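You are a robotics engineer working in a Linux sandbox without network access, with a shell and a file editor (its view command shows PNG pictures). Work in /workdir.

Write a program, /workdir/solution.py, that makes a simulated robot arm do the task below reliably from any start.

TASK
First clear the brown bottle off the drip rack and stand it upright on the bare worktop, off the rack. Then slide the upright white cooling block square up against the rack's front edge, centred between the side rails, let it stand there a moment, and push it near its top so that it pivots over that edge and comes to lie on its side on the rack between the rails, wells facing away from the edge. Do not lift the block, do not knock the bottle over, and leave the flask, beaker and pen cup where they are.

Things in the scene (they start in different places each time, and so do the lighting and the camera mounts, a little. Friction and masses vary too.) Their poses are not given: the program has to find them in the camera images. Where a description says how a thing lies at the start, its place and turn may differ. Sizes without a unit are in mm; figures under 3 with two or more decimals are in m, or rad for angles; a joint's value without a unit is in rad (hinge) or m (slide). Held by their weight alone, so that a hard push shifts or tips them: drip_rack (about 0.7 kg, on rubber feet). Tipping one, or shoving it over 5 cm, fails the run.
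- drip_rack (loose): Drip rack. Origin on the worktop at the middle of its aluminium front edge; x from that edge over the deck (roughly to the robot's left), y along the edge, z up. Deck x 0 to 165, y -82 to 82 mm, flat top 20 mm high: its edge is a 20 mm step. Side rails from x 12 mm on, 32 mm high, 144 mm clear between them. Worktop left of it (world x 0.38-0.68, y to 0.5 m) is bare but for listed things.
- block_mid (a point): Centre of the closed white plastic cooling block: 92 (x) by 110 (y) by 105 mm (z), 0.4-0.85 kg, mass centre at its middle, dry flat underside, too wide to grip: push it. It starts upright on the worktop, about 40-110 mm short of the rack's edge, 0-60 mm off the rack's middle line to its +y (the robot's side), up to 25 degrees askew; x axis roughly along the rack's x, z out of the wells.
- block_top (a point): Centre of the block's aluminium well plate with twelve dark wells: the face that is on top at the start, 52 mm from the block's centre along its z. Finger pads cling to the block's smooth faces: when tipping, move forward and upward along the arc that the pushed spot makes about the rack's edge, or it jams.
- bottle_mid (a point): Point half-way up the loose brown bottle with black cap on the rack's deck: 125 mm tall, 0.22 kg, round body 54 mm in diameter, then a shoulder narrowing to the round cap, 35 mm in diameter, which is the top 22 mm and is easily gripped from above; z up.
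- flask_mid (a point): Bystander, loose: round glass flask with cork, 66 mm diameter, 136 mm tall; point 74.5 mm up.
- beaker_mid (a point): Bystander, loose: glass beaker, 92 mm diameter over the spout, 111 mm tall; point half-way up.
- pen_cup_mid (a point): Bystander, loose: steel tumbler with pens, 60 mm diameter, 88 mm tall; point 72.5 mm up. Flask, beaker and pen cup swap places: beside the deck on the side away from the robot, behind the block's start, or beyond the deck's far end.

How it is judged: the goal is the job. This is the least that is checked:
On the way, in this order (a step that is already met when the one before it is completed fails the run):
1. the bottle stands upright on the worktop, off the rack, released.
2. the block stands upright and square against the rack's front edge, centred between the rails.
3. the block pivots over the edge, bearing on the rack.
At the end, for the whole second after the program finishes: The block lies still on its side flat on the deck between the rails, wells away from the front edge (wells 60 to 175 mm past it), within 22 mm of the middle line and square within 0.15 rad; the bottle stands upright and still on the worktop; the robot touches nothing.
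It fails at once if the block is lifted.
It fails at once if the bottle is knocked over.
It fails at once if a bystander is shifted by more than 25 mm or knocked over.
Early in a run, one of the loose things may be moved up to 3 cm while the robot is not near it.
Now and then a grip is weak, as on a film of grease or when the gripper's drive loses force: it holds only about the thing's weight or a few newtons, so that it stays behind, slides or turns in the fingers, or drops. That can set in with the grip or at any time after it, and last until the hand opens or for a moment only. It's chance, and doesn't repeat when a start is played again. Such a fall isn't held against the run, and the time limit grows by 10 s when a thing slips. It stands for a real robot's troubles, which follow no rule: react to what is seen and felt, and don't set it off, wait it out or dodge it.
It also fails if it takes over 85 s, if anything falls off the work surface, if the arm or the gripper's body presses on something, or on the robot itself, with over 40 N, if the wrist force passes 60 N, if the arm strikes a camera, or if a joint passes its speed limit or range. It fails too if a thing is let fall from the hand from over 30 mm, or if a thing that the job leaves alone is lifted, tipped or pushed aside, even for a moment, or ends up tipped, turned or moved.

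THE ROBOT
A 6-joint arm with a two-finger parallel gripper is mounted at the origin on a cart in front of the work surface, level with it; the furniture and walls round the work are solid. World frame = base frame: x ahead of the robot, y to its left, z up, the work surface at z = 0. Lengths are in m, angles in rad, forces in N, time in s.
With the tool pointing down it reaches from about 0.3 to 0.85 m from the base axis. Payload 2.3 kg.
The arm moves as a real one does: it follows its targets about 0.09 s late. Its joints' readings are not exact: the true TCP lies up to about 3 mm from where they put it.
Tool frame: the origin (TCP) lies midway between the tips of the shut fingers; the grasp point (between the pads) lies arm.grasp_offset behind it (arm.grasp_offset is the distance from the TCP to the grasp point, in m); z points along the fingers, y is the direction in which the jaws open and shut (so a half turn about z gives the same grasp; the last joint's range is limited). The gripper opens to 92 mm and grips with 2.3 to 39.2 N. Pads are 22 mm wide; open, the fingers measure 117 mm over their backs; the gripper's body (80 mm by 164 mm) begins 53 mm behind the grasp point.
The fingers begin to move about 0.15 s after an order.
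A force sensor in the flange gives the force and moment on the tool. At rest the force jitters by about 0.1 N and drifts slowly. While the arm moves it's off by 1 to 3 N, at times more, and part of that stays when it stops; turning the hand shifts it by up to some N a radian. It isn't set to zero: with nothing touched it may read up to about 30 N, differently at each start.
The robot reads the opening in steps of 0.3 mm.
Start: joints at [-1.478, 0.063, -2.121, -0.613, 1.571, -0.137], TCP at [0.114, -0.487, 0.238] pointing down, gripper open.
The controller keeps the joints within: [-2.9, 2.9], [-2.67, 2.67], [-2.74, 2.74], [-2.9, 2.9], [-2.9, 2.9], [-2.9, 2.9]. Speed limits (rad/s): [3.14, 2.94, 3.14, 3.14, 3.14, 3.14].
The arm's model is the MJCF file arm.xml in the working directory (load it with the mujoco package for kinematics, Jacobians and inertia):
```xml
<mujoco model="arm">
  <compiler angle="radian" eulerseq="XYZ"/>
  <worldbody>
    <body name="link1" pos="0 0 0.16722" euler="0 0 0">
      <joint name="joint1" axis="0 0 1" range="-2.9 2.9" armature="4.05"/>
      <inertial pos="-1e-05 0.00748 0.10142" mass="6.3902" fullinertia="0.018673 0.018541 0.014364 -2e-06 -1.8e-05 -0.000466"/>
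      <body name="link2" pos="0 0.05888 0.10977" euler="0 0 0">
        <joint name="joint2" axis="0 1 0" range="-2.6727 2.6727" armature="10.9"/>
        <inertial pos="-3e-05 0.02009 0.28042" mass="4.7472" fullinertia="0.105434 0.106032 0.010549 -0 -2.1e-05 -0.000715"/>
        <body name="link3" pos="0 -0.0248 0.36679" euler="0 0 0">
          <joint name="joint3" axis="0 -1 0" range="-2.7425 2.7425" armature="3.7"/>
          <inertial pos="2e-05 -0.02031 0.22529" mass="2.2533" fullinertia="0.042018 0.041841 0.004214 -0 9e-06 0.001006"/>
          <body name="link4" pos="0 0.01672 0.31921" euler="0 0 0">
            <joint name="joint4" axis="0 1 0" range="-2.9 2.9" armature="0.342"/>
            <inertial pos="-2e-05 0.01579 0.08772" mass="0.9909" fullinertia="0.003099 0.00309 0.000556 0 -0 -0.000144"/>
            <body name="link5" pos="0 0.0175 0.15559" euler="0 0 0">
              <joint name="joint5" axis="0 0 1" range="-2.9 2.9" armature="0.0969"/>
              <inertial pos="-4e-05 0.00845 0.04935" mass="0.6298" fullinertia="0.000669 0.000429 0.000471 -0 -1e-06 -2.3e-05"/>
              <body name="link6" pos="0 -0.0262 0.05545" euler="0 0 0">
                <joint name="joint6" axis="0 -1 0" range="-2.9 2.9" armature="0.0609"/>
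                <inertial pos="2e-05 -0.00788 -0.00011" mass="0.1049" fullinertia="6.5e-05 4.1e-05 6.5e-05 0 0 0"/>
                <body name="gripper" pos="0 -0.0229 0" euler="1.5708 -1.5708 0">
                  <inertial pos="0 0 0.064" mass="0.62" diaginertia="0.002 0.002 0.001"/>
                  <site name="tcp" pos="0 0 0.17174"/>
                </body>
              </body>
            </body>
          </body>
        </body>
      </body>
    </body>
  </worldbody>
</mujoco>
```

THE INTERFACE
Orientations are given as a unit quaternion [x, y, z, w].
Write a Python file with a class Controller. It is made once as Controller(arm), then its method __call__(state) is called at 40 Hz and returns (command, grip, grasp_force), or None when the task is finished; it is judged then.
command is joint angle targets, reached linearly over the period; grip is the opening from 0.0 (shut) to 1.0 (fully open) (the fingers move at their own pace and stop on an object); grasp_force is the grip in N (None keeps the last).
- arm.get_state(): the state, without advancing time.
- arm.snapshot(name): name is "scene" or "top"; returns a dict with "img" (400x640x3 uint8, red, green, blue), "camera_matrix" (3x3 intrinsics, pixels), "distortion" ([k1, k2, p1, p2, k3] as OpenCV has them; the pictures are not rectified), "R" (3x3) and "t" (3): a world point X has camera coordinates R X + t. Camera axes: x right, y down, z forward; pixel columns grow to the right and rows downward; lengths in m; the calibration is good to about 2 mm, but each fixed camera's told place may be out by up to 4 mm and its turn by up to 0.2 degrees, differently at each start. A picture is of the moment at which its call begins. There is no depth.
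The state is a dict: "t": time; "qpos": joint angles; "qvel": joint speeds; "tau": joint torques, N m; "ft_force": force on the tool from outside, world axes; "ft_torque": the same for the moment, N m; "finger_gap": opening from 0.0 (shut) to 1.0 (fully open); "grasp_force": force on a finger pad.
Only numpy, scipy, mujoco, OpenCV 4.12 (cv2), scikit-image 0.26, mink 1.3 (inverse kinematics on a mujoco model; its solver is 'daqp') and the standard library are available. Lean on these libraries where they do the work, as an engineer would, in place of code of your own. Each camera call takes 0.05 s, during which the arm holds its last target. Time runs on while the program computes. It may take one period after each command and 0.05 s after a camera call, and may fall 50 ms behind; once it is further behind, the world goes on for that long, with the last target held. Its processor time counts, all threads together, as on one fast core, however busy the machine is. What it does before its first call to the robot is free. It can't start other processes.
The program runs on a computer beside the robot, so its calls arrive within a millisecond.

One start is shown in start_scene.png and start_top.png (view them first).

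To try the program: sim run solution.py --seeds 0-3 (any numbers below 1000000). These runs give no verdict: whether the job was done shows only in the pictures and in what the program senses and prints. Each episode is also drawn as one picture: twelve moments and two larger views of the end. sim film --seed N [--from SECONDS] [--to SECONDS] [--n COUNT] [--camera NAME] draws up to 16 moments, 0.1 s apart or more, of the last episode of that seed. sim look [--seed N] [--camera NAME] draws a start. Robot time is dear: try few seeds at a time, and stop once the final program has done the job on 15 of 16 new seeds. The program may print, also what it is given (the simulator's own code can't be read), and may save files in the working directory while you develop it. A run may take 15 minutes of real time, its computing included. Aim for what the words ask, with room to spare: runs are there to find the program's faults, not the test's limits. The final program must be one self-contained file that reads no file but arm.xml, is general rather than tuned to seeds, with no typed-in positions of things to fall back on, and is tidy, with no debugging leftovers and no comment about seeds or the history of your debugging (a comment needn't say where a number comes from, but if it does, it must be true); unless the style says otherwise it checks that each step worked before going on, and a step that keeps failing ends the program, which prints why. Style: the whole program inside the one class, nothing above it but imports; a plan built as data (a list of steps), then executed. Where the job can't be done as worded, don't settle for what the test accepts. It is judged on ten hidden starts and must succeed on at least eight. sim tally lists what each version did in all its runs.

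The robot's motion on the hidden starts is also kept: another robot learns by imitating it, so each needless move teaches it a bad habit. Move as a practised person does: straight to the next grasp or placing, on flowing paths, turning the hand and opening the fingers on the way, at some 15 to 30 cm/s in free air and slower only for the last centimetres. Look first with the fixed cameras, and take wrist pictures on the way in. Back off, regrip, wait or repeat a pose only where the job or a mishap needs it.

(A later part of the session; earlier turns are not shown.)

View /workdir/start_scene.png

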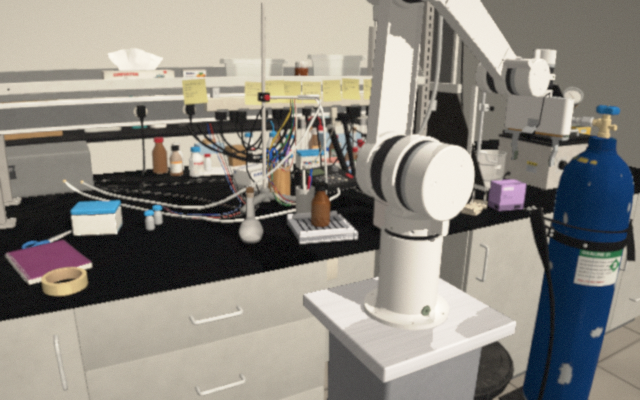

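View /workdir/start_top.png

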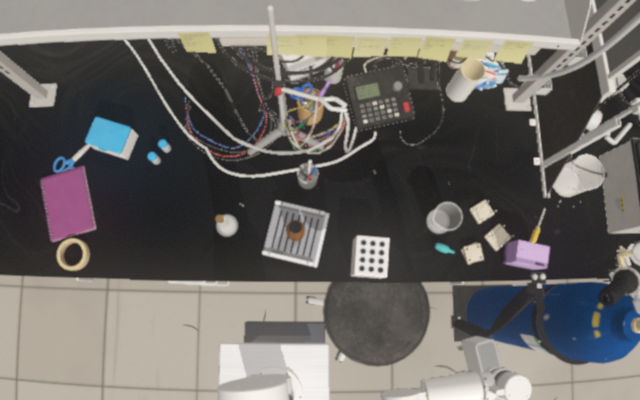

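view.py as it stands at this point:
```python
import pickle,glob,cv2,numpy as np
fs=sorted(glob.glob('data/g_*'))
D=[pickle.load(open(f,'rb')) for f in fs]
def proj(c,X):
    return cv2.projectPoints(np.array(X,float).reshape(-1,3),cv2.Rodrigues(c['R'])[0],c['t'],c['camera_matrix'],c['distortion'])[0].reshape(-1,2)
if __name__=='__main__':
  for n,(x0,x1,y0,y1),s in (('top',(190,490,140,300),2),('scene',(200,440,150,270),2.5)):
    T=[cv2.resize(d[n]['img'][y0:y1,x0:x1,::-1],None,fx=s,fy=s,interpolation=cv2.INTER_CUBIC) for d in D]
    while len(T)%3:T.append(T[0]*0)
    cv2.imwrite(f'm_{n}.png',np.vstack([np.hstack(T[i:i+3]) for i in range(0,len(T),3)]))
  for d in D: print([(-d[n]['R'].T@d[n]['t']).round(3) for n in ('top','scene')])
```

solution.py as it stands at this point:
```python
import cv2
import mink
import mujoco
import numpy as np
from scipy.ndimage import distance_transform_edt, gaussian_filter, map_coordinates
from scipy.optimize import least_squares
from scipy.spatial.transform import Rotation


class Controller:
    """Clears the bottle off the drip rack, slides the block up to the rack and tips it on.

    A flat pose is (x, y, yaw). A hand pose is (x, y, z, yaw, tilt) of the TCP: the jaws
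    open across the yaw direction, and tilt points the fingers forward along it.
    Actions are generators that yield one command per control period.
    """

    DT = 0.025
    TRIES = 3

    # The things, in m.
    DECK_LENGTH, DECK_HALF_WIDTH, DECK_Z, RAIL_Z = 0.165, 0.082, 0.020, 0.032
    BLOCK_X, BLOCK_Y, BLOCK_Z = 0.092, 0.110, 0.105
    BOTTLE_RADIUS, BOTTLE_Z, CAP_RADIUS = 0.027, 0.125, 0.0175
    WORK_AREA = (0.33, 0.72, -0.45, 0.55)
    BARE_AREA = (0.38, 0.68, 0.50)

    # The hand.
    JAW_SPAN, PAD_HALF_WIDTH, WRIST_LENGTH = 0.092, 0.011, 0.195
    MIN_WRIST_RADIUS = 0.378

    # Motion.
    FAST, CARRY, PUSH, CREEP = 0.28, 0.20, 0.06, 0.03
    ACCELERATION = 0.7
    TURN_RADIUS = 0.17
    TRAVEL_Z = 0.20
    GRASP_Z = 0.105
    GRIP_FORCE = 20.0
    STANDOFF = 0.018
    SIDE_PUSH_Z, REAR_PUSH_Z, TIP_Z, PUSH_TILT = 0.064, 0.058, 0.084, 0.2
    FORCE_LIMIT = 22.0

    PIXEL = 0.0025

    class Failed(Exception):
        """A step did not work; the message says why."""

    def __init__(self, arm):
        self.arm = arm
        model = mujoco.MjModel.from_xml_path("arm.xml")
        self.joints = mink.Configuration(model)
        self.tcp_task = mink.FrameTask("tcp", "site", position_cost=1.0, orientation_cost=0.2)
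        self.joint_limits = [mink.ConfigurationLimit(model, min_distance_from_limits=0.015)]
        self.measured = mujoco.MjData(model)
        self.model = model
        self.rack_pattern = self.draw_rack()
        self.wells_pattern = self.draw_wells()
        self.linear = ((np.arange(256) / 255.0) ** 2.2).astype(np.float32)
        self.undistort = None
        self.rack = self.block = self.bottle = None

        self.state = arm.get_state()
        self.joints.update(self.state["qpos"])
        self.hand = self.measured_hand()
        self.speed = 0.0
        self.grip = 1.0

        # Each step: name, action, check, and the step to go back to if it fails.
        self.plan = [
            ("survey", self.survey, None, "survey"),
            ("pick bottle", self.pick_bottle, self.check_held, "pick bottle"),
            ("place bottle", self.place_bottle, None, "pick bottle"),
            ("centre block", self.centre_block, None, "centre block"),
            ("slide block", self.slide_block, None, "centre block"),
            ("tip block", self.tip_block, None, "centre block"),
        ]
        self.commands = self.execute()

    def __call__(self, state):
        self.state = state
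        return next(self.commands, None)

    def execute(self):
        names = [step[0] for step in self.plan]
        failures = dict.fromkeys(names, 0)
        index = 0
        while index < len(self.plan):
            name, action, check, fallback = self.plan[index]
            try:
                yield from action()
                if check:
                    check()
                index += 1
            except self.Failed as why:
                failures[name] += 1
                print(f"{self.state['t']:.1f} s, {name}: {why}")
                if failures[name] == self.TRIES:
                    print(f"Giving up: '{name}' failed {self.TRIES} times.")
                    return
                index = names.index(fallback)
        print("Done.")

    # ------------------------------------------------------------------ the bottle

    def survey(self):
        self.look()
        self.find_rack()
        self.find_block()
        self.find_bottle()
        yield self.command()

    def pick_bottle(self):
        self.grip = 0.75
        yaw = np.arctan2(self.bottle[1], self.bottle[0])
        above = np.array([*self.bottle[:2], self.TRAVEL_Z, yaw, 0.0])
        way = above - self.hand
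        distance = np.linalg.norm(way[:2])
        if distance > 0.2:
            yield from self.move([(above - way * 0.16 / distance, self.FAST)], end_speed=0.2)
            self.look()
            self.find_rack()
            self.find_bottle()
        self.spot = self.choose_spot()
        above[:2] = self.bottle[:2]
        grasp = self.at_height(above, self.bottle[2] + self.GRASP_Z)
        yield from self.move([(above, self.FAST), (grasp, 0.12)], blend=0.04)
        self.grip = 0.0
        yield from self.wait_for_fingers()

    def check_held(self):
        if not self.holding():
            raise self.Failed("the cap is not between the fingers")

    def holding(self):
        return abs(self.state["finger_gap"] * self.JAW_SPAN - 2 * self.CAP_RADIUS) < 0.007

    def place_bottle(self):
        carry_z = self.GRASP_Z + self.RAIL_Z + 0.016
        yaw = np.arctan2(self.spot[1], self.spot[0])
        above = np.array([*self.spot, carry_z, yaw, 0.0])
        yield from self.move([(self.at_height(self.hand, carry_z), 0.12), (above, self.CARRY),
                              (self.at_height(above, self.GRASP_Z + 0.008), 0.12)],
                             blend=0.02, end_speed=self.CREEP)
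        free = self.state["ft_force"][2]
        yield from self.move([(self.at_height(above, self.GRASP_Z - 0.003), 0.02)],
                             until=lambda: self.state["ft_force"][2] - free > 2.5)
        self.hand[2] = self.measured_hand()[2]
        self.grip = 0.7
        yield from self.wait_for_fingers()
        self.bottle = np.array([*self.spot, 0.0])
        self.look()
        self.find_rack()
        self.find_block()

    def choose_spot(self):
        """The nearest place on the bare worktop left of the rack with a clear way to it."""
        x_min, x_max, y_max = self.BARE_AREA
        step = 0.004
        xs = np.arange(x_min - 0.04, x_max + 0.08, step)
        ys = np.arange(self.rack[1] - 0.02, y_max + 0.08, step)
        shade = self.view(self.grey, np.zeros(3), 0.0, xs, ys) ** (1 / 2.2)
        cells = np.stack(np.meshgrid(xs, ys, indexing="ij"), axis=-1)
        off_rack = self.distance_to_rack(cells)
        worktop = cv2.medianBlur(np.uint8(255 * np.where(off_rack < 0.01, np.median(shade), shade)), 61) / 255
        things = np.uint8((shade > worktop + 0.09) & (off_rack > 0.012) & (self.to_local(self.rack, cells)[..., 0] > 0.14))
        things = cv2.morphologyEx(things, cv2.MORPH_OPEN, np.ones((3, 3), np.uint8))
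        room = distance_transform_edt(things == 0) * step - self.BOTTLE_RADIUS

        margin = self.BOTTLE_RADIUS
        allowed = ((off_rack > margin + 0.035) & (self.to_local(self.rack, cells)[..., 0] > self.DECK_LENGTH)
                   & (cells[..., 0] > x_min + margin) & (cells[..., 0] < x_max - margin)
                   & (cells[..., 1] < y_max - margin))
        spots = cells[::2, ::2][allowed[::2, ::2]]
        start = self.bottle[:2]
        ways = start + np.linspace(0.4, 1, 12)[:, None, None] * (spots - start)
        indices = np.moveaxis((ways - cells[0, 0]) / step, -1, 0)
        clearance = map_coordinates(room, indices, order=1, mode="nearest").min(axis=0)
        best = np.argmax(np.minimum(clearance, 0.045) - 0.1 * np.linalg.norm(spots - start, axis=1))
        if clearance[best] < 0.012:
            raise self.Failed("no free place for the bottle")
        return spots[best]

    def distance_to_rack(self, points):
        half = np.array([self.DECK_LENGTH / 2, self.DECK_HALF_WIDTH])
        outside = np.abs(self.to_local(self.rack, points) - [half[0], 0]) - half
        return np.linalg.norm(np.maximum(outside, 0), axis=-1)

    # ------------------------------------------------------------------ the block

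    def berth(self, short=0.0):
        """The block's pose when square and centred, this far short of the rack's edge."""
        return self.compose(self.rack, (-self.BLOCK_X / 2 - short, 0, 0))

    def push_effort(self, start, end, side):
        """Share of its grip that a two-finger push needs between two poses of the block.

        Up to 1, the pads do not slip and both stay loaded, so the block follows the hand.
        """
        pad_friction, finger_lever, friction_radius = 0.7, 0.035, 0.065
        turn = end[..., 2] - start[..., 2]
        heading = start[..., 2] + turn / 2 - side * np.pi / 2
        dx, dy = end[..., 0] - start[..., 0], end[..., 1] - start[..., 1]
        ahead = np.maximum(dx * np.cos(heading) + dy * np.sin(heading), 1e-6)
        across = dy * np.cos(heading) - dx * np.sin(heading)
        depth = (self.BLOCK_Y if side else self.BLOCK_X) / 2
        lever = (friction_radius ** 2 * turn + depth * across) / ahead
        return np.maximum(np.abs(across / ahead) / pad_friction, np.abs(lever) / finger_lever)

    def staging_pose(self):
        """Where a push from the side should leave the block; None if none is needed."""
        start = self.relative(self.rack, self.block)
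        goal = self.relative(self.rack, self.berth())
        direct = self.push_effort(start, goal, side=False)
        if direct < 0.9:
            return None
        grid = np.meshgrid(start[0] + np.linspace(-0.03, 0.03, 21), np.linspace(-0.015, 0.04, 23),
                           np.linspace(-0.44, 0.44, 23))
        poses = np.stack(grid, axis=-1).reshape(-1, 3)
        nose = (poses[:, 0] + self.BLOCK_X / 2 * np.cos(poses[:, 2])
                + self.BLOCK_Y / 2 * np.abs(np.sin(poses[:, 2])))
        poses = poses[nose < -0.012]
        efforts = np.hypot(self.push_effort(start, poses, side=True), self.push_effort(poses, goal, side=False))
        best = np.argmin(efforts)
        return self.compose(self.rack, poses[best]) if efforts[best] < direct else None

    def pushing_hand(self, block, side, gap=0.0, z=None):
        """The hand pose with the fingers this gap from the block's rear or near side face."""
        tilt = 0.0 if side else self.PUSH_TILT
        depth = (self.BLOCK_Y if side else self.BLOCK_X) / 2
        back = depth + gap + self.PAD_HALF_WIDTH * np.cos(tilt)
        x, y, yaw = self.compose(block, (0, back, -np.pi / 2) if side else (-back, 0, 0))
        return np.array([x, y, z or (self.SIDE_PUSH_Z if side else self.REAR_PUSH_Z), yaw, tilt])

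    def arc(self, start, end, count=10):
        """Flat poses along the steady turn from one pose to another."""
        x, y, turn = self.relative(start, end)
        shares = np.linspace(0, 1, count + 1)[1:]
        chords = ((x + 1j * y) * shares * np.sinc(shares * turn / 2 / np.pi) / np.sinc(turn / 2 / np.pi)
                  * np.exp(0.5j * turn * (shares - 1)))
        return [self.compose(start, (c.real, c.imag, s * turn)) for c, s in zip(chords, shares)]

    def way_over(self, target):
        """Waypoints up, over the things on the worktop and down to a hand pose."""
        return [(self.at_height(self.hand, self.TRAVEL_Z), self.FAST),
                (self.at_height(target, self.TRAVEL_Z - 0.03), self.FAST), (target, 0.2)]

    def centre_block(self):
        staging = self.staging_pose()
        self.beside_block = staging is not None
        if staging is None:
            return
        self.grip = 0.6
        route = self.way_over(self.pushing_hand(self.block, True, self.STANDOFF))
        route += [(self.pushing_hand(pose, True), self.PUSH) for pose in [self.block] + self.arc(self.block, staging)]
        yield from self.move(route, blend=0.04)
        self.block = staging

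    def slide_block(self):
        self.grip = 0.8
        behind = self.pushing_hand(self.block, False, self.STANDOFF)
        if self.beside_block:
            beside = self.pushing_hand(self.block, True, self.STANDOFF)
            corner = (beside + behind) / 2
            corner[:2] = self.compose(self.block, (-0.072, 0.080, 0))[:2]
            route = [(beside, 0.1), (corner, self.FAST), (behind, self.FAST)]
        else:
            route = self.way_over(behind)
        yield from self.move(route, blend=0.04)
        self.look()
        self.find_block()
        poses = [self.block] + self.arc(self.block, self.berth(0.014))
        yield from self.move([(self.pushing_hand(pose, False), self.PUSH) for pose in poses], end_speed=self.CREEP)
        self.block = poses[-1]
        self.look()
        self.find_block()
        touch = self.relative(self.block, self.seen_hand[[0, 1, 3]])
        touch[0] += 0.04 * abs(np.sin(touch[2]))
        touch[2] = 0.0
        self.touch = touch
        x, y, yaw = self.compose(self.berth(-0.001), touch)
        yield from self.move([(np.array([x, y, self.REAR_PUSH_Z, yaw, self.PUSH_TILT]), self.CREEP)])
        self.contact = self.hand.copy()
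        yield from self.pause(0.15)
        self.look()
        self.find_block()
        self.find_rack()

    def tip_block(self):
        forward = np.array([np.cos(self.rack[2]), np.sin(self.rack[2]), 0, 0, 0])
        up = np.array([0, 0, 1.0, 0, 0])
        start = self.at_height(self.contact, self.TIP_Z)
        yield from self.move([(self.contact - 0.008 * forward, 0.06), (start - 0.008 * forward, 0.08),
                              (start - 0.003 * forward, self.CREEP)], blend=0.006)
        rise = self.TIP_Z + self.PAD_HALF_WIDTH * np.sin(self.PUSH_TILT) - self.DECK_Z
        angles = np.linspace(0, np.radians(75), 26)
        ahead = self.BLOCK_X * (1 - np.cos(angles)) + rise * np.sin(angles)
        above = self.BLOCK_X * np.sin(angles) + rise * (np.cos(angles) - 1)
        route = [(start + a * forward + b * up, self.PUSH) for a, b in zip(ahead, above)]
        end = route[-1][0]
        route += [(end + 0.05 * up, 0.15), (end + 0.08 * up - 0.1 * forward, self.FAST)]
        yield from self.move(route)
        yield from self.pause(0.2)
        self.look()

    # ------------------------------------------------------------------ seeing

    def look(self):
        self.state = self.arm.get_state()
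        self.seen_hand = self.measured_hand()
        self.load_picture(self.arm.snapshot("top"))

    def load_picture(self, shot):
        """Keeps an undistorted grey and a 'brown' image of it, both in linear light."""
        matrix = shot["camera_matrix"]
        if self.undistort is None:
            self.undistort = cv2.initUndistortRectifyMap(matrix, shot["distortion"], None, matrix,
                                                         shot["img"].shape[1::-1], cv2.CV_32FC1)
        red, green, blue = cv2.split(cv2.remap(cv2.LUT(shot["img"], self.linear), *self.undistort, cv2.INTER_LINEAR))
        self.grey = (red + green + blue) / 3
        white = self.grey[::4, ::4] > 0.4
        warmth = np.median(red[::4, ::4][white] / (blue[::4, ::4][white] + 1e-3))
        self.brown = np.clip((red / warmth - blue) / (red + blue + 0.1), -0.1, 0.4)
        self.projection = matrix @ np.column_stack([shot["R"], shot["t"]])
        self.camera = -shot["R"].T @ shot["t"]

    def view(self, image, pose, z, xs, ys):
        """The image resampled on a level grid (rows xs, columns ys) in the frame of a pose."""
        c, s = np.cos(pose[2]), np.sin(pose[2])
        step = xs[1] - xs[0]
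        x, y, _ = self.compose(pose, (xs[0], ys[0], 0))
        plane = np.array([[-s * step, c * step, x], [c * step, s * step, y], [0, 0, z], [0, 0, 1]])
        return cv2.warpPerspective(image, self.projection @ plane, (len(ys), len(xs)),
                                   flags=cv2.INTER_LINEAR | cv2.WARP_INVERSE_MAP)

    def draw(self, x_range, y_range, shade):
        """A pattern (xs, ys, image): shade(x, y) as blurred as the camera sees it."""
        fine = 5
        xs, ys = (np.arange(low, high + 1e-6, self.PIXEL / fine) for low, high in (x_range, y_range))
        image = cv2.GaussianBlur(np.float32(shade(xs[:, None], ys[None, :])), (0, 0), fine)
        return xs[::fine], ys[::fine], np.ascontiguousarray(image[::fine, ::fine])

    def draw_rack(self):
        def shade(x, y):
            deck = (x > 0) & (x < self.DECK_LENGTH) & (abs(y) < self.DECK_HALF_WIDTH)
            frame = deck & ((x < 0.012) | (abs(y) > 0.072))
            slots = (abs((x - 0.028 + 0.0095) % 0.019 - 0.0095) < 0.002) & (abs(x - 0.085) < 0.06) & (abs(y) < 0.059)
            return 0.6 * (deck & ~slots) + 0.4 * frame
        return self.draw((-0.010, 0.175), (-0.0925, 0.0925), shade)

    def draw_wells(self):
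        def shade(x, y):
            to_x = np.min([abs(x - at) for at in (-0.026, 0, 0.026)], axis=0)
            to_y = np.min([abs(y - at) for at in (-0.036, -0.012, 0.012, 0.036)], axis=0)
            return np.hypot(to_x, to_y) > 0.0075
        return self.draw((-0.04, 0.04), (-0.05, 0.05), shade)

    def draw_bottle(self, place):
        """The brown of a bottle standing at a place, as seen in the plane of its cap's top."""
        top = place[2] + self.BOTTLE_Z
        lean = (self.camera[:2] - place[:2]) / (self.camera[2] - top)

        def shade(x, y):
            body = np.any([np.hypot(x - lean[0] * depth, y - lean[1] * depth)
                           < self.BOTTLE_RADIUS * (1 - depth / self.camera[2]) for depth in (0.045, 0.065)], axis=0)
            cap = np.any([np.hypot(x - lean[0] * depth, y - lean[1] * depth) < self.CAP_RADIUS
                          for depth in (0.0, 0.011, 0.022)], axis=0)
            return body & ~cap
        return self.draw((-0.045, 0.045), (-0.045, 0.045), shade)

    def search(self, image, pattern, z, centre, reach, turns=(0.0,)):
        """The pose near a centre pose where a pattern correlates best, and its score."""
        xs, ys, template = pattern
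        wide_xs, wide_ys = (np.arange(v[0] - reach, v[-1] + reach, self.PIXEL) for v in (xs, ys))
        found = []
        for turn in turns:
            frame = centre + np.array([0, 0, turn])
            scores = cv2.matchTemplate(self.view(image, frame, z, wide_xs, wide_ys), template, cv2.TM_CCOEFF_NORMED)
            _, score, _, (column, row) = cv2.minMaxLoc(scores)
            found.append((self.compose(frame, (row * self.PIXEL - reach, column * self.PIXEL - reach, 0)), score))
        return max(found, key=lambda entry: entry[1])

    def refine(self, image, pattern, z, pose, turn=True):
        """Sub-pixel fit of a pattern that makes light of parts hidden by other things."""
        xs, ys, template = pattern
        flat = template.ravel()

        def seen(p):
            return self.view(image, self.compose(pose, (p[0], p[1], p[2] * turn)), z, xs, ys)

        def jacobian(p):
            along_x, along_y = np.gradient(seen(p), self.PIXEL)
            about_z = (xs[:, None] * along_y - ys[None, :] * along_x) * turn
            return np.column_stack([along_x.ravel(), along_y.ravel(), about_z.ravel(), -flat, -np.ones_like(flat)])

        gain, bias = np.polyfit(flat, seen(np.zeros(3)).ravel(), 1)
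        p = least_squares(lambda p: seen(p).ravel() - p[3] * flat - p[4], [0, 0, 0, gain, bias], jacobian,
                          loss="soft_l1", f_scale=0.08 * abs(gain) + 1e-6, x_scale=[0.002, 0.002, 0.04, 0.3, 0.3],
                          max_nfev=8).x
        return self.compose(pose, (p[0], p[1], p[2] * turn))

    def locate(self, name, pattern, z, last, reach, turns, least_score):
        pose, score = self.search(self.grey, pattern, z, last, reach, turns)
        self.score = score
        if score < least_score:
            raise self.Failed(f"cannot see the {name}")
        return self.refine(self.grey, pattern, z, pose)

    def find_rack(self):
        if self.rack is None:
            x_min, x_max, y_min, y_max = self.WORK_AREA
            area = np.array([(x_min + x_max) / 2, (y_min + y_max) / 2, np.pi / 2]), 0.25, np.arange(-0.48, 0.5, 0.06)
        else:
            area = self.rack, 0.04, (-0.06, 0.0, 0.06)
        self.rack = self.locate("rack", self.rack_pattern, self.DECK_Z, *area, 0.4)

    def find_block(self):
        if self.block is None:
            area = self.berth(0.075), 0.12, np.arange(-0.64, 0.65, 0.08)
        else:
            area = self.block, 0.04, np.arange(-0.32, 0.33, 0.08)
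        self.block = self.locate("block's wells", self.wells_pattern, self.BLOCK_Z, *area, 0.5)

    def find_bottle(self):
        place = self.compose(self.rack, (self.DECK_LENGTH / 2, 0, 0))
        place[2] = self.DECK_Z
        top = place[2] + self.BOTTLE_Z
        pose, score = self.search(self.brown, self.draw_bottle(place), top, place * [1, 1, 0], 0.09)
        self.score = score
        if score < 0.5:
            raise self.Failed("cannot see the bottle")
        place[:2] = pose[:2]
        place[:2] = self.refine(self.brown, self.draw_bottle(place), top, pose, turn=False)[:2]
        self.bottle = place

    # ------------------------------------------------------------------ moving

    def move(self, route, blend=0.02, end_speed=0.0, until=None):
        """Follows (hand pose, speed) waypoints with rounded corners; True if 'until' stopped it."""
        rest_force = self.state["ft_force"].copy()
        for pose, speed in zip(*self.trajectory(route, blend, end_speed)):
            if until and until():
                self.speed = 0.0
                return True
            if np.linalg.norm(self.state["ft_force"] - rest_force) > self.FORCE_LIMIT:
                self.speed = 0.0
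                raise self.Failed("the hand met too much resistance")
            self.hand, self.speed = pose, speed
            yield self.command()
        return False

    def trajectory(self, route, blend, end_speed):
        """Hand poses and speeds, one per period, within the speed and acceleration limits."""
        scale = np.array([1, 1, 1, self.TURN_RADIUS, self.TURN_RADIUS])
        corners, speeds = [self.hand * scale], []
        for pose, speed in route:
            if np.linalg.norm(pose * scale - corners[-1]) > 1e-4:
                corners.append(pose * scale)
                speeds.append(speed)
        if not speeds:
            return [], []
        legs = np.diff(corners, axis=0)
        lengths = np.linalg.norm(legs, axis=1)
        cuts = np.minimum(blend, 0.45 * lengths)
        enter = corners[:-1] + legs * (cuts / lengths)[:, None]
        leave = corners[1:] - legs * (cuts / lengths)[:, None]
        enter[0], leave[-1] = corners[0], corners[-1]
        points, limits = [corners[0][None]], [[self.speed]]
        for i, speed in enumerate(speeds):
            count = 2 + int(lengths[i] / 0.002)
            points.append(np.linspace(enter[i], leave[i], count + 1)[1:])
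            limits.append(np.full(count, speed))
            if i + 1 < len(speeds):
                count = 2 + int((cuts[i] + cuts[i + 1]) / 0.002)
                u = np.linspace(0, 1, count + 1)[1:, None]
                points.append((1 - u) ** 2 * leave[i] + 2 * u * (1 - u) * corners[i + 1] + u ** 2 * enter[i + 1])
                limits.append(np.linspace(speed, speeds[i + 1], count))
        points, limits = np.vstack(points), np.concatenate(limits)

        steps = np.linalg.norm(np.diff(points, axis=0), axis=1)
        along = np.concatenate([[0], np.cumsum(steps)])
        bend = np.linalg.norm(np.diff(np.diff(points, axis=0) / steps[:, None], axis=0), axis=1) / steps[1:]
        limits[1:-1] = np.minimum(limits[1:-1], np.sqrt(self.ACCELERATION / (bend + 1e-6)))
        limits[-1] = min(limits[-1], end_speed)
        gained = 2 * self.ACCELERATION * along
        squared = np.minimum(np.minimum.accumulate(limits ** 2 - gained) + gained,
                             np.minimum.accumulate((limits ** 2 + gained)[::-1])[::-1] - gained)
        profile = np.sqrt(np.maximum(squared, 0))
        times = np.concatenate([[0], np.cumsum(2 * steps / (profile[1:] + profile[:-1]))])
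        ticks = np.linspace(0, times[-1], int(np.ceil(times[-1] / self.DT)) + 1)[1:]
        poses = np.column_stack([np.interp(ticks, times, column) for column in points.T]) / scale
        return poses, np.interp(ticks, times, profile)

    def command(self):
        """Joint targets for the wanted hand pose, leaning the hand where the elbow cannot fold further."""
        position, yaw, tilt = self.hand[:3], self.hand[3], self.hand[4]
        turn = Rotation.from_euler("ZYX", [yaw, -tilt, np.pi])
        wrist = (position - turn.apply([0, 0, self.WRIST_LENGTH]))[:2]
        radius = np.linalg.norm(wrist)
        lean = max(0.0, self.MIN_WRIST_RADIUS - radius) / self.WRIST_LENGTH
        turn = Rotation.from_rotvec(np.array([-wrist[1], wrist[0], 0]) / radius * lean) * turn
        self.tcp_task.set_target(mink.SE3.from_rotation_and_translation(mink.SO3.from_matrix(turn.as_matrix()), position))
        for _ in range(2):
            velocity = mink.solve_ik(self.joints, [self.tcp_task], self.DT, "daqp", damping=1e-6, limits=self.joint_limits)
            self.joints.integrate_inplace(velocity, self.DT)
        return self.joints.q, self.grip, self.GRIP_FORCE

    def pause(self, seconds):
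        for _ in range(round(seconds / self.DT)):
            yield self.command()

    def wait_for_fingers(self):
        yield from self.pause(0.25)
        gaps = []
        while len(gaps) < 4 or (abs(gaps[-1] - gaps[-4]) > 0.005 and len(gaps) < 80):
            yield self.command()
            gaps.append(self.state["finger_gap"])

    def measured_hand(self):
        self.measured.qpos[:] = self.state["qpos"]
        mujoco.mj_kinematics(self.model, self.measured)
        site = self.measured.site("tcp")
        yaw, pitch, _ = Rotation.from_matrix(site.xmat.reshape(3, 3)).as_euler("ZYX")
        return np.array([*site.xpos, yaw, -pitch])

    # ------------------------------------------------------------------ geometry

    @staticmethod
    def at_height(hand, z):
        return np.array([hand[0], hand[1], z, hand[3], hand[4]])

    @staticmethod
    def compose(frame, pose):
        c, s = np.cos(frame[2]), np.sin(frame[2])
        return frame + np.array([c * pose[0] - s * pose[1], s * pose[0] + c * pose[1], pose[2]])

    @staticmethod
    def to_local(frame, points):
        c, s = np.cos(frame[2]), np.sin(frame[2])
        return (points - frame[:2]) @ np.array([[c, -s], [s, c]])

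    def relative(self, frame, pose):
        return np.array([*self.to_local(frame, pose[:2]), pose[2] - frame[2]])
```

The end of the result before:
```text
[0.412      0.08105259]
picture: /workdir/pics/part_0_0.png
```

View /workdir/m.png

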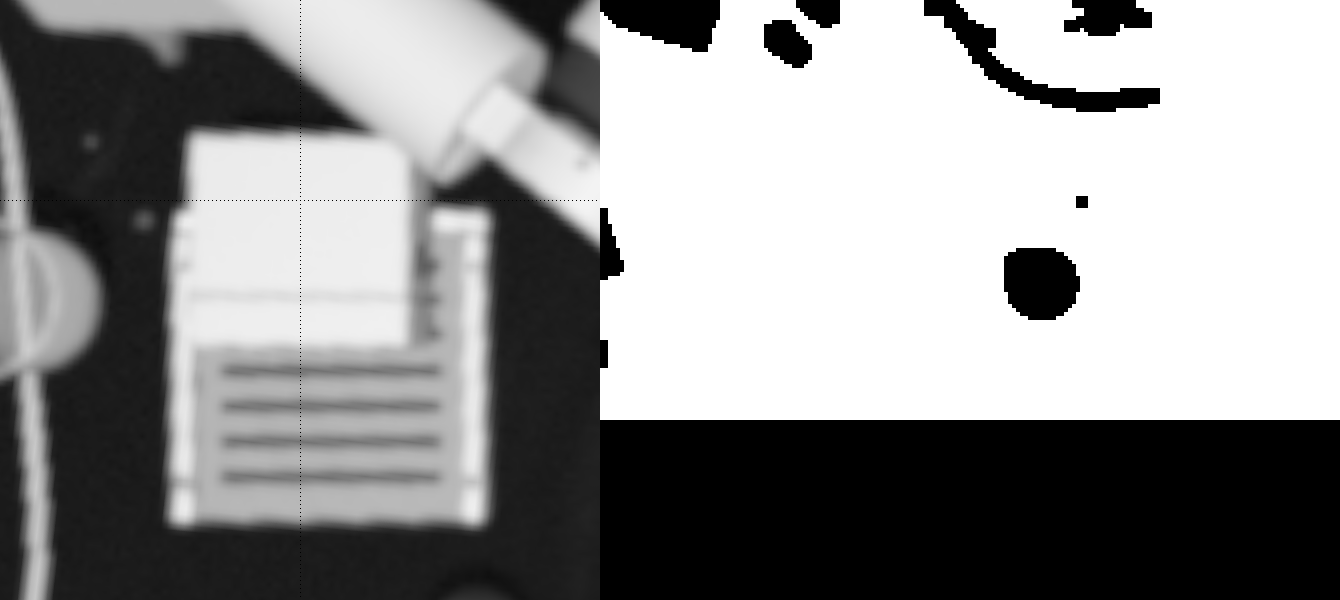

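```bash
cd /workdir; python - <<'E'
s=open('solution.py').read()
a=s.index("    # ------------------------------------------------------------------ seeing")
head='''import cv2
import mink
import mujoco
import numpy as np
from scipy.ndimage import distance_transform_edt, map_coordinates
from scipy.optimize import least_squares
from scipy.spatial.transform import Rotation
from skimage.measure import label


class Controller:
    """Clears the bottle off the drip rack, slides the block up to the rack and tips it on.

    A flat pose is (x, y, yaw). A hand pose is (x, y, z, yaw, tilt) of the TCP: the jaws
    open across the yaw direction, and tilt points the fingers forward along it.
    Actions are generators that yield one command per control period.
    """

    DT = 0.025
    TRIES = 3
    PIXEL = 0.0025

    # The things. The areas are (x min, x max, y min, y max) and (x min, x max, y max).
    DECK_LENGTH, DECK_HALF_WIDTH, DECK_Z, RAIL_Z = 0.165, 0.082, 0.020, 0.032
    BLOCK_X, BLOCK_Y, BLOCK_Z = 0.092, 0.110, 0.105
    BOTTLE_RADIUS, BOTTLE_Z, CAP_RADIUS = 0.027, 0.125, 0.0175
    SEARCH_AREA = (0.3, 0.8, -0.25, 0.25)
    BARE_AREA = (0.38, 0.68, 0.50)

    # The robot.
    JAW_SPAN, PAD_HALF_WIDTH, WRIST_LENGTH = 0.092, 0.011, 0.195
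    MIN_WRIST_RADIUS = 0.378
    GRIP_FORCE, FORCE_LIMIT = 14.0, 25.0

    # Motion. A turn of the hand counts as a move of TURN_RADIUS per radian.
    FAST, CARRY, NEAR, PUSH, CREEP = 0.28, 0.20, 0.12, 0.06, 0.03
    ACCELERATION, TURN_RADIUS = 0.7, 0.17
    TRAVEL_Z, GRASP_Z, PUSH_Z, TIP_Z = 0.19, 0.105, 0.062, 0.082
    PUSH_TILT, STANDOFF = 0.2, 0.018

    # The faces of the block that are pushed: the sign of their normal along its y axis.
    REAR, NEAR_SIDE, FAR_SIDE = 0, 1, -1

    class Failed(Exception):
        """A step did not work; the message says why."""

    def __init__(self, arm):
        self.arm = arm
        self.model = mujoco.MjModel.from_xml_path("arm.xml")
        self.measured = mujoco.MjData(self.model)
        self.joints = mink.Configuration(self.model)
        self.tcp_task = mink.FrameTask("tcp", "site", position_cost=1.0, orientation_cost=0.2)
        self.joint_limits = [mink.ConfigurationLimit(self.model, min_distance_from_limits=0.015)]
        self.rack_pattern = self.draw_rack()
        self.wells_pattern = self.draw_wells()
        self.lying_pattern = self.draw_lying_block()
        self.to_linear = np.float32((np.arange(256) / 255) ** 2.2)
        self.undistort = self.projection = self.camera = self.grey = self.brown = self.seen_hand = None

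        # Flat poses of the rack and the block; the middle of the bottle's base; where it is to go.
        self.rack = self.block = self.bottle = self.spot = None
        self.face_in_hand = None

        self.state = arm.get_state()
        self.joints.update(self.state["qpos"])
        self.hand = self.measured_hand()
        self.velocity = np.zeros(5)
        self.speed = 0.0
        self.grip = 1.0

        # Each step: name, action, check, and the recovery that names the step to go on from.
        self.plan = [
            ("survey", self.survey, self.find_things, self.look_again),
            ("grasp bottle", self.grasp_bottle, self.check_grasp, self.recover_bottle),
            ("place bottle", self.place_bottle, self.check_bottle_placed, self.recover_bottle),
            ("line block up", self.line_block_up, self.check_lined_up, self.recover_block),
            ("slide block", self.slide_block, self.check_berthed, self.recover_block),
            ("tip block", self.tip_block, self.check_tipped, self.recover_block),
            ("seat block", self.seat_block, self.check_finished, self.recover_block),
        ]
        self.commands = self.execute()

    def __call__(self, state):
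        self.state = state
        return next(self.commands, None)

    def execute(self):
        names = [step[0] for step in self.plan]
        failures = dict.fromkeys(names, 0)
        index, in_trouble = 0, False
        while index < len(self.plan):
            name, action, check, recover = self.plan[index]
            try:
                if in_trouble:
                    index = names.index((yield from recover()))
                    in_trouble = False
                else:
                    yield from action()
                    check()
                    index += 1
            except self.Failed as why:
                in_trouble = True
                failures[name] += 1
                print(f"{self.state['t']:.1f} s, {name}: {why}")
                yield from self.brake()
                if failures[name] == self.TRIES:
                    print(f"Giving up: '{name}' failed {self.TRIES} times; in the end, {why}.")
                    return
        print("Done: the bottle stands on the worktop and the block lies on the rack.")

    def survey(self):
        self.look()
        yield self.command()

    def find_things(self):
        self.find_rack()
        self.find_block()
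        self.find_bottle(self.compose(self.rack, (self.DECK_LENGTH / 2, 0, 0)), 0.08)

    def look_again(self):
        yield from self.pause(0.3)
        return "survey"

    # ------------------------------------------------------------------ the bottle

    def grasp_bottle(self):
        """Takes the cap from above, after a last look on the way in."""
        self.grip = 0.75
        above = self.hand_over(self.bottle, self.TRAVEL_Z)
        way = above - self.hand
        distance = np.linalg.norm(way[:2])
        if distance > 0.25:
            yield from self.move([(above - way * 0.16 / distance, self.FAST)], end_speed=self.CARRY)
            self.look()
            self.find_rack()
            self.find_bottle(self.bottle, 0.05)
        self.spot = self.choose_spot()
        yield from self.move([(self.hand_over(self.bottle, self.TRAVEL_Z), self.FAST),
                              (self.hand_over(self.bottle, self.bottle[2] + self.GRASP_Z), self.NEAR)], blend=0.04)
        yield from self.set_fingers(0.0)

    def holding(self):
        return abs(self.state["finger_gap"] * self.JAW_SPAN - 2 * self.CAP_RADIUS) < 0.005

    def check_grasp(self):
        if not self.holding():
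            raise self.Failed("the cap is not between the fingers")
        if self.state["grasp_force"] < self.GRIP_FORCE / 2:
            raise self.Failed("the grip is weak")

    def place_bottle(self):
        """Carries the bottle just clear of the rails, sets it down by feel and heads for the block."""
        carry_z = self.GRASP_Z + self.RAIL_Z + 0.018
        unloaded = self.state["ft_force"][2]

        def lost_or_landed():
            if not self.holding():
                raise self.Failed("the bottle slipped out of the fingers")
            arrived = np.linalg.norm(self.hand[:2] - self.spot) < 0.002
            return arrived and self.state["ft_force"][2] > unloaded + 3.5

        yield from self.move([(self.at_height(self.hand, carry_z), self.NEAR),
                              (self.hand_over(self.spot, carry_z), self.CARRY),
                              (self.hand_over(self.spot, self.GRASP_Z + 0.005), 0.09),
                              (self.hand_over(self.spot, self.GRASP_Z - 0.005), 0.015)], until=lost_or_landed)
        self.bottle = np.array([*self.spot, 0.0])
        yield from self.set_fingers(0.7)
        self.look()
        self.find_rack()
        self.find_block()

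        risen = self.at_height(self.hand, self.TRAVEL_Z)
        way = self.at_height(self.pushing_hand(self.block, self.plan_pushes()[0]), self.TRAVEL_Z) - risen
        onward = risen + way * 0.16 / np.linalg.norm(way[:2])
        yield from self.move([(risen, self.FAST), (onward, self.FAST)], blend=0.04, end_speed=self.CARRY)
        self.look()

    def check_bottle_placed(self):
        self.find_bottle(self.bottle, 0.03)
        if not self.bottle_is_clear():
            raise self.Failed("the bottle is not clear of the rack")

    def bottle_is_clear(self):
        return self.distance_to_rack(self.bottle[:2]) > self.BOTTLE_RADIUS + 0.01

    def recover_bottle(self):
        if self.holding() and self.hand[2] > self.bottle[2] + self.GRASP_Z + 0.005:
            return "place bottle"
        last_held = self.hand[:2].copy()
        yield from self.set_fingers(0.9)
        yield from self.step_aside(last_held)
        self.find_bottle(last_held, 0.18)
        if not self.bottle_is_clear():
            return "grasp bottle"
        return "line block up"

    def choose_spot(self):
        """A near place on the bare worktop left of the rack, with a clear straight way to it."""
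        x_min, x_max, y_max = self.BARE_AREA
        step, radius = 0.004, self.BOTTLE_RADIUS
        xs = np.arange(x_min - 0.04, x_max + 0.08, step)
        ys = np.arange(self.rack[1] - 0.02, y_max + 0.08, step)
        cells = np.stack(np.meshgrid(xs, ys, indexing="ij"), axis=-1)
        off_rack = self.distance_to_rack(cells)
        past_rack = self.to_local(self.rack, cells)[..., 0] - self.DECK_LENGTH

        # Anything brighter than the worktop and larger than a crumb is in the way.
        shade = np.uint8(255 * self.view(self.grey, np.zeros(3), 0.0, xs, ys) ** (1 / 2.2))
        start = self.bottle[:2]
        bottle_seen = start + (start - self.camera[:2]) * (self.bottle[2] + self.BOTTLE_Z / 2) / self.camera[2]
        ignored = (off_rack < 0.012) | (past_rack < -0.025) | (np.linalg.norm(cells - bottle_seen, axis=-1) < 0.048)
        shade[ignored] = np.median(shade[~ignored])
        blobs = label((shade > cv2.medianBlur(shade, 61) + 22.0) & ~ignored)
        things = (blobs > 0) & (np.bincount(blobs.ravel())[blobs] * step ** 2 > 0.022 ** 2)
        room = distance_transform_edt(~things) * step - radius

        allowed = ((off_rack > radius + 0.025) & (past_rack > 0) & (cells[..., 1] < y_max - radius)
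                   & (cells[..., 0] > x_min + radius / 2) & (cells[..., 0] < x_max - radius))
        spots = cells[::2, ::2][allowed[::2, ::2]]
        ways = start + np.linspace(0.2, 1, 16)[:, None, None] * (spots - start)
        indices = np.moveaxis((ways - cells[0, 0]) / step, -1, 0)
        clearance = map_coordinates(room, indices, order=1, mode="nearest").min(axis=0)
        best = np.argmax(np.minimum(clearance, 0.045) - 0.1 * np.linalg.norm(spots - start, axis=1))
        self.clearance = clearance[best]
        if clearance[best] < 0.01:
            raise self.Failed("there is no free place for the bottle")
        return spots[best]

    # ------------------------------------------------------------------ the block

    def berth(self, overlap=0.0):
        """The block's pose when it stands square and centred against the rack's edge."""
        return self.compose(self.rack, (overlap - self.BLOCK_X / 2, 0, 0))

    def half_depth(self, face):
        return (self.BLOCK_X if face == self.REAR else self.BLOCK_Y) / 2

    def push_effort(self, start, end, face):
        """How hard it is to steer the block from one pose to another with two fingers on a face.

        Up to 1, the pads do not slip and both stay loaded, so the block follows the hand.
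        """
        pad_friction, finger_lever, friction_radius = 0.7, 0.035, 0.065
        dx, dy, turn = np.moveaxis(end - start, -1, 0)
        heading = start[..., 2] + turn / 2 - face * np.pi / 2
        ahead = np.maximum(dx * np.cos(heading) + dy * np.sin(heading), 1e-6)
        across = dy * np.cos(heading) - dx * np.sin(heading)
        lever = (friction_radius ** 2 * turn + self.half_depth(face) * across) / ahead
        return np.maximum(np.abs(across / ahead) / pad_friction, np.abs(lever) / finger_lever)

    def plan_pushes(self):
        """The face to push first and, if it is a side, the pose in which to leave the block."""
        start, goal = self.relative(self.rack, self.block), self.relative(self.rack, self.berth())
        direct = self.push_effort(start, goal, self.REAR)
        if direct < 0.85 or (abs(start[1]) < 0.006 and abs(start[2]) < 0.1):
            return self.REAR, None
        face = self.NEAR_SIDE if start[1] > 0 else self.FAR_SIDE
        grid = np.meshgrid(start[0] + np.linspace(-0.03, 0.03, 21), np.linspace(-0.015, 0.015, 13),
                           np.linspace(-0.4, 0.4, 21))
        poses = np.stack(grid, axis=-1).reshape(-1, 3)
        nose = poses[:, 0] + (self.BLOCK_X * np.cos(poses[:, 2]) + self.BLOCK_Y * np.abs(np.sin(poses[:, 2]))) / 2
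        poses = poses[nose < -0.012]
        efforts = np.hypot(self.push_effort(start, poses, face), self.push_effort(poses, goal, self.REAR))
        if efforts.min() > direct:
            return self.REAR, None
        return face, self.compose(self.rack, poses[np.argmin(efforts)])

    def pushing_hand(self, block, face, gap=0.0):
        """The hand pose that has both fingertips this gap from a face of the block."""
        tilt = self.PUSH_TILT if face == self.REAR else 0.0
        back = self.half_depth(face) + gap + self.PAD_HALF_WIDTH
        x, y, yaw = self.compose(block + [0, 0, -face * np.pi / 2], (-back, 0, 0))
        return np.array([x, y, self.PUSH_Z, yaw, tilt])

    def way_down_to(self, target):
        """Waypoints over the things on the worktop and down to a hand pose."""
        route = [(self.at_height(target, self.TRAVEL_Z - 0.02), self.FAST), (target, self.CARRY)]
        if self.hand[2] < self.TRAVEL_Z - 0.02:
            route.insert(0, (self.at_height(self.hand, self.TRAVEL_Z), self.FAST))
        return route

    def line_block_up(self):
        """Brings the hand behind the block, pushing it sideways first if it is too far off line."""
        self.find_block(may_be_hidden=True)
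        face, staging = self.plan_pushes()
        self.grip = 0.8 if face == self.REAR else 0.65
        route = self.way_down_to(self.pushing_hand(self.block, face, self.STANDOFF))
        if face != self.REAR:
            route += [(self.pushing_hand(pose, face), self.PUSH) for pose in self.arc(self.block, staging)]
            yield from self.move(route, blend=0.04)
            self.block = staging
            self.grip = 0.8
            beside = self.pushing_hand(staging, face, self.STANDOFF)
            behind = self.pushing_hand(staging, self.REAR, self.STANDOFF + 0.006)
            corner = (beside + behind) / 2
            corner[:2] = self.compose(staging, (-0.074, 0.080 * face, 0))[:2]
            route = [(beside, self.NEAR), (corner, self.FAST), (behind, self.FAST)]
        yield from self.move(route, blend=0.04)
        self.look()

    def check_lined_up(self):
        self.find_block()
        self.find_rack()
        start, goal = self.relative(self.rack, self.block), self.relative(self.rack, self.berth())
        if abs(start[1]) > 0.008 + 0.8 * (goal[0] - start[0]):
            raise self.Failed("the block is too far off the rack's middle line")
        behind, aside, _ = self.relative(self.block, self.hand[[0, 1, 3]])
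        if behind > -self.BLOCK_X / 2 or abs(aside) > 0.03:
            raise self.Failed("the hand is not behind the block")

    def slide_block(self):
        """Steers the block up to the edge; the last bit goes by the gap that the camera measures."""
        poses = self.arc(self.block, self.berth())
        poses = poses[:1] + [pose for pose in poses[1:] if np.linalg.norm(pose[:2] - poses[-1][:2]) > 0.012]
        route = [(self.pushing_hand(self.block, self.REAR, self.STANDOFF / 2), self.PUSH)]
        route += [(self.pushing_hand(pose, self.REAR), self.PUSH) for pose in poses]
        yield from self.move(route, end_speed=self.CREEP)
        self.block = poses[-1]
        self.look()
        self.find_block()
        for _ in range(self.TRIES):
            behind, aside, skew = self.relative(self.block, self.seen_hand[[0, 1, 3]])
            leading_finger = 0.04 * abs(np.sin(skew))
            x, y, yaw = self.compose(self.berth(overlap=0.001), (behind + leading_finger, aside, 0))
            yield from self.move([(np.array([x, y, self.PUSH_Z, yaw, self.PUSH_TILT]), self.CREEP)])
            yield from self.pause(0.2)
            self.look()
            self.find_block()
            self.find_rack()
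            gap, _, skew = self.relative(self.block, self.berth())
            if gap < 0.0012 and abs(skew) < 0.03:
                return

    def check_berthed(self):
        gap, aside, skew = self.relative(self.block, self.berth())
        if gap > 0.0025 or abs(aside) > 0.010 or abs(skew) > 0.05:
            raise self.Failed(f"the block is {gap * 1000:.0f} mm from the edge, "
                              f"{aside * 1000:.0f} mm off centre and {skew:.2f} rad askew")

    def tip_block(self):
        """Lets the block stand while the fingers rise, then follows the pushed spot's arc about the edge."""
        forward = np.array([np.cos(self.rack[2]), np.sin(self.rack[2]), 0, 0, 0])
        up = np.array([0, 0, 1.0, 0, 0])
        start = self.at_height(self.hand, self.TIP_Z) - 0.001 * forward
        yield from self.move([(self.hand - 0.008 * forward, self.PUSH), (start - 0.007 * forward, self.PUSH),
                              (start - 0.004 * forward, self.CREEP)], blend=0.005)
        yield from self.pause(0.3)
        rise = self.TIP_Z + self.PAD_HALF_WIDTH * np.sin(self.PUSH_TILT) - self.DECK_Z
        angles = np.linspace(0, np.radians(78), 27)
        ahead = self.BLOCK_X * (1 - np.cos(angles)) + rise * np.sin(angles)
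        above = self.BLOCK_X * np.sin(angles) + rise * (np.cos(angles) - 1)
        route = [(start + a * forward + b * up, self.PUSH if i else self.CREEP)
                 for i, (a, b) in enumerate(zip(ahead, above))]
        yield from self.move(route)
        yield from self.withdraw()

    def withdraw(self):
        """Takes the hand up and back, out of the camera's view of the rack, and looks."""
        x, y, yaw = self.compose(self.rack, (-0.14, 0, 0))
        clear = np.array([x, y, self.TRAVEL_Z - 0.015, yaw, self.PUSH_TILT])
        yield from self.move([(self.at_height(self.hand, clear[2] - 0.015), self.CARRY), (clear, self.FAST)], blend=0.04)
        yield from self.pause(0.1)
        self.look()

    def check_tipped(self):
        self.find_lying_block()

    def seat_block(self):
        """Pushes the lying block further on if it slid back off the edge as it went over."""
        middle, aside, skew = self.relative(self.rack, self.block)
        if middle + self.BLOCK_Z / 2 > 0.068 and abs(skew) < 0.1:
            return
        depth = (self.BLOCK_Z - self.BLOCK_X) / 2
        seated = self.compose(self.rack, (max(0.04, middle + 0.015), aside, 0))
        route = self.way_down_to(self.pushing_hand(self.block, self.REAR, depth + self.STANDOFF))
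        route += [(self.pushing_hand(pose, self.REAR, depth), self.PUSH) for pose in self.arc(self.block, seated)]
        yield from self.move(route, blend=0.04)
        yield from self.move([(self.pushing_hand(seated, self.REAR, depth + self.STANDOFF), self.NEAR)])
        yield from self.withdraw()
        self.find_lying_block()

    def check_finished(self):
        middle, aside, skew = self.relative(self.rack, self.block)
        wells = middle + self.BLOCK_Z / 2
        if wells < 0.064 or abs(aside) > 0.018 or abs(skew) > 0.12:
            raise self.Failed(f"the wells are {wells * 1000:.0f} mm past the edge, "
                              f"{aside * 1000:.0f} mm off centre and {skew:.2f} rad askew")
        self.find_bottle(self.bottle, 0.05)

    def recover_block(self):
        if self.hand[2] < self.BLOCK_Z:
            x, y, _ = self.compose(self.hand[[0, 1, 3]], (-0.01, 0, 0))
            yield from self.move([(np.array([x, y, *self.hand[2:]]), self.PUSH)])
        yield from self.step_aside(self.block[:2])
        self.find_rack()
        try:
            self.block = None
            self.find_block()
            return "line block up"
        except self.Failed:
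            self.block = self.berth()
            self.find_lying_block()
            return "seat block"

    def step_aside(self, place):
        """Takes the hand up and to the right of a place, so that the camera sees it, and looks."""
        height = max(self.hand[2], self.TRAVEL_Z)
        aside = np.array([place[0] - 0.02, place[1] - 0.17, height, *self.hand[3:]])
        yield from self.move([(self.at_height(self.hand, height), self.CARRY), (aside, self.FAST)], blend=0.03)
        yield from self.pause(0.1)
        self.look()

'''.replace("        self.face_in_hand = None\n","")
s=head+s[a:]
s=s.replace("self.linear)","self.to_linear)")
a=s.index("    def draw_bottle")
s=s[:a]+'''    def draw_lying_block(self):
        def shade(x, y):
            return (abs(x) < self.BLOCK_Z / 2) & (abs(y) < self.BLOCK_Y / 2)
        return self.draw((-0.06, 0.06), (-0.0625, 0.0625), shade)

'''+s[a:]
a=s.index("    def locate");b=s.index("    # ------------------------------------------------------------------ moving")
s=s[:a]+'''    def locate(self, name, pattern, z, least_score, centre, reach, turns):
        pose, score = self.search(self.grey, pattern, z, centre, reach, turns)
        self.score = score
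        if score < least_score:
            raise self.Failed(f"the camera does not show {name}")
        return self.refine(self.grey, pattern, z, pose)

    def find_rack(self):
        if self.rack is None:
            x_min, x_max, y_min, y_max = self.SEARCH_AREA
            centre = np.array([(x_min + x_max) / 2, (y_min + y_max) / 2, np.pi / 2])
            area = centre, (x_max - x_min) / 2, np.linspace(-0.48, 0.48, 17)
        else:
            area = self.rack, 0.04, np.linspace(-0.12, 0.12, 5)
        self.rack = self.locate("the rack", self.rack_pattern, self.DECK_Z, 0.45, *area)

    def find_block(self, may_be_hidden=False):
        if self.block is None:
            area = self.berth(overlap=-0.075), 0.12, np.linspace(-0.64, 0.64, 17)
        else:
            area = self.block, 0.04, np.linspace(-0.32, 0.32, 9)
        try:
            self.block = self.locate("the block upright", self.wells_pattern, self.BLOCK_Z,
                                     0.85 if may_be_hidden else 0.6, *area)
        except self.Failed:
            if not may_be_hidden:
                raise

    def find_lying_block(self):
        self.block = self.locate("the block on the deck", self.lying_pattern, self.DECK_Z + self.BLOCK_X, 0.5,
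                                 self.compose(self.rack, (0.03, 0, 0)), 0.045, np.linspace(-0.16, 0.16, 5))

    def find_bottle(self, near, reach):
        """Finds the upright bottle: first roughly, then at the height of what it stands on."""
        place = np.array([near[0], near[1], 0.0])
        for extent in (reach, 0.015):
            place[2] = self.DECK_Z if self.distance_to_rack(place[:2]) < 0.01 else 0.0
            pattern, top = self.draw_bottle(place), place[2] + self.BOTTLE_Z
            pose, score = self.search(self.brown, pattern, top, place * [1, 1, 0], extent)
            place[:2] = pose[:2]
        self.score = score
        if score < 0.7:
            raise self.Failed("the camera does not show the bottle upright")
        place[:2] = self.refine(self.brown, pattern, top, pose, turn=False)[:2]
        self.bottle = place

'''+s[b:]
a=s.index("    def move(");b=s.index("    def trajectory")
s=s[:a]+'''    def move(self, route, blend=0.02, end_speed=0.0, until=None):
        """Follows (hand pose, speed) waypoints with rounded corners, or stops dead on 'until'."""
        rest_force = self.state["ft_force"].copy()
        for pose, speed in zip(*self.trajectory(route, blend, end_speed)):
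            blocked = np.linalg.norm(self.state["ft_force"] - rest_force) > self.FORCE_LIMIT
            if blocked or (until and until()):
                self.hand[:3] = self.measured_hand()[:3]
                self.velocity, self.speed = np.zeros(5), 0.0
                if blocked:
                    raise self.Failed("the hand met too much resistance")
                return
            self.velocity = (pose - self.hand) / self.DT * (speed > 0)
            self.hand, self.speed = pose, speed
            yield self.command()

    def brake(self):
        for share in (0.75, 0.5, 0.25, 0.0):
            self.hand = self.hand + share * self.velocity * self.DT
            yield self.command()
        self.velocity, self.speed = np.zeros(5), 0.0

'''+s[b:]
s=s.replace('''    def wait_for_fingers(self):
''','''    def set_fingers(self, grip):
        """Opens or shuts the hand and waits until the fingers have stopped."""
        self.grip = grip
''')
s=s.replace('''    @staticmethod
    def at_height''','''    @staticmethod
    def hand_over(place, z):
        """The hand pointing down over a place and facing away from the base."""
        return np.array([place[0], place[1], z, np.arctan2(place[1], place[0]), 0.0])

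    @staticmethod
    def at_height''')
s+='''
    def arc(self, start, end):
        """Flat poses along the steady turn from one pose to another, both included."""
        x, y, turn = self.relative(start, end)
        shares = np.linspace(0, 1, 2 + int(np.hypot(x, y) / 0.005))
        chords = ((x + 1j * y) * shares * np.sinc(shares * turn / (2 * np.pi)) / np.sinc(turn / (2 * np.pi))
                  * np.exp(0.5j * turn * (shares - 1)))
        return [self.compose(start, (c.real, c.imag, s * turn)) for c, s in zip(chords, shares)]

    def distance_to_rack(self, points):
        half = np.array([self.DECK_LENGTH / 2, self.DECK_HALF_WIDTH])
        outside = np.abs(self.to_local(self.rack, points) - [half[0], 0]) - half
        return np.linalg.norm(np.maximum(outside, 0), axis=-1)
'''
open('solution.py','w').write(s)
t=open('dbg_tail.py').read()
t=t.replace("    def __call__","""    def find_lying_block(s):
        try: super().find_lying_block()
        finally: print('  t=%.2f LYING'%s.state['t'],s.relative(s.rack,s.block)+[.0525,0,0],'%.2f'%s.score)
    def choose_spot(s):
        r=super().choose_spot();print('  spot',r,'%.3f'%s.clearance);return r
    def __call__""")
open('dbg_tail.py','w').write(t)
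E
cat > t3.py <<'E'
from view import *
from solution import Controller
np.set_printoptions(precision=3,suppress=True,linewidth=200)
class A:
    def __init__(s,d): s.d=d
    def get_state(s): return s.d['state']
    def snapshot(s,n): return s.d[n]
for d in D:
    c=Controller(A(d));c.look();c.find_things();sp=c.choose_spot();f,st=c.plan_pushes()
    print(c.bottle,'%.2f'%c.score,sp,'%.3f'%c.clearance,c.relative(c.rack,c.block),f,None if st is None else c.relative(c.rack,st))
L,S=pickle.load(open(sorted(glob.glob('data/r_*'))[1],'rb'))
c.load_picture(S[-1][1]);c.rack,c.block,c.bottle=S[-1][3:];c.find_lying_block();print(c.relative(c.rack,c.block)+[.0525,0,0],c.score);b=c.bottle;c.find_bottle(b,.18);print(b,c.bottle,c.score)
c.load_picture(S[-2][1]);c.find_lying_block();print(c.relative(c.rack,c.block)+[.0525,0,0],c.score)
E
python t3.py
```

```text
[0.536 0.105 0.02 ] 0.89 [0.604 0.23 ] 0.052 [-0.137  0.026 -0.073] 0 None
[ 0.523 -0.067  0.02 ] 0.90 [0.572 0.089] 0.046 [-0.142  0.004 -0.259] 0 None
[0.559 0.037 0.02 ] 0.89 [0.436 0.159] 0.086 [-0.12   0.044 -0.382] 0 None
[0.456 0.043 0.02 ] 0.91 [0.548 0.145] 0.049 [-0.15   0.026 -0.292] 0 None
[0.47  0.052 0.02 ] 0.93 [0.564 0.202] 0.047 [-0.137  0.026 -0.068] 0 None
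[0.472 0.068 0.02 ] 0.90 [0.396 0.22 ] 0.061 [-0.119  0.023 -0.28 ] 0 None
[0.513 0.005 0.02 ] 0.92 [0.436 0.126] 0.049 [-0.097  0.039 -0.145] 1 [-0.103  0.005 -0.08 ]
[0.554 0.105 0.02 ] 0.92 [0.484 0.237] 0.049 [-0.138  0.055  0.274] 1 [-0.117 -0.012  0.16 ]
[0.513 0.028 0.02 ] 0.90 [0.548 0.194] 0.045 [-0.114  0.056  0.363] 1 [-0.087 -0.008  0.12 ]
[0.445 0.116 0.02 ] 0.92 [0.54  0.222] 0.048 [-0.143  0.009 -0.344] 0 None
[0.574 0.057 0.02 ] 0.92 [0.436 0.146] 0.066 [-0.125  0.008  0.296] 0 None
[0.493 0.042 0.02 ] 0.92 [0.396 0.136] 0.074 [-0.135  0.015 -0.329] 0 None
[0.477 0.027 0.02 ] 0.91 [0.532 0.173] 0.046 [-0.125  0.031 -0.105] 0 None
[0.51  0.001 0.02 ] 0.88 [0.428 0.163] 0.118 [-0.147  0.056 -0.315] 0 None
[ 0.075 -0.001 -0.025] 0.8952530026435852
[0.412 0.081 0.   ] [0.414 0.082 0.   ] 0.9450429677963257
Traceback (most recent call last):
  File "/workdir/t3.py", line 13, in <module>
    c.load_picture(S[-2][1]);c.find_lying_block();print(c.relative(c.rack,c.block)+[.0525,0,0],c.score)
                             ~~~~~~~~~~~~~~~~~~^^
  File "/workdir/solution.py", line 542, in find_lying_block
    self.block = self.locate("the block on the deck", self.lying_pattern, self.DECK_Z + self.BLOCK_X, 0.5,
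                 ~~~~~~~~~~~^^^^^^^^^^^^^^^^^^^^^^^^^^^^^^^^^^^^^^^^^^^^^^^^^^^^^^^^^^^^^^^^^^^^^^^^^^^^^^
  File "/workdir/solution.py", line 517, in locate
    raise self.Failed(f"the camera does not show {name}")
solution.Controller.Failed: the camera does not show the block on the deck
```

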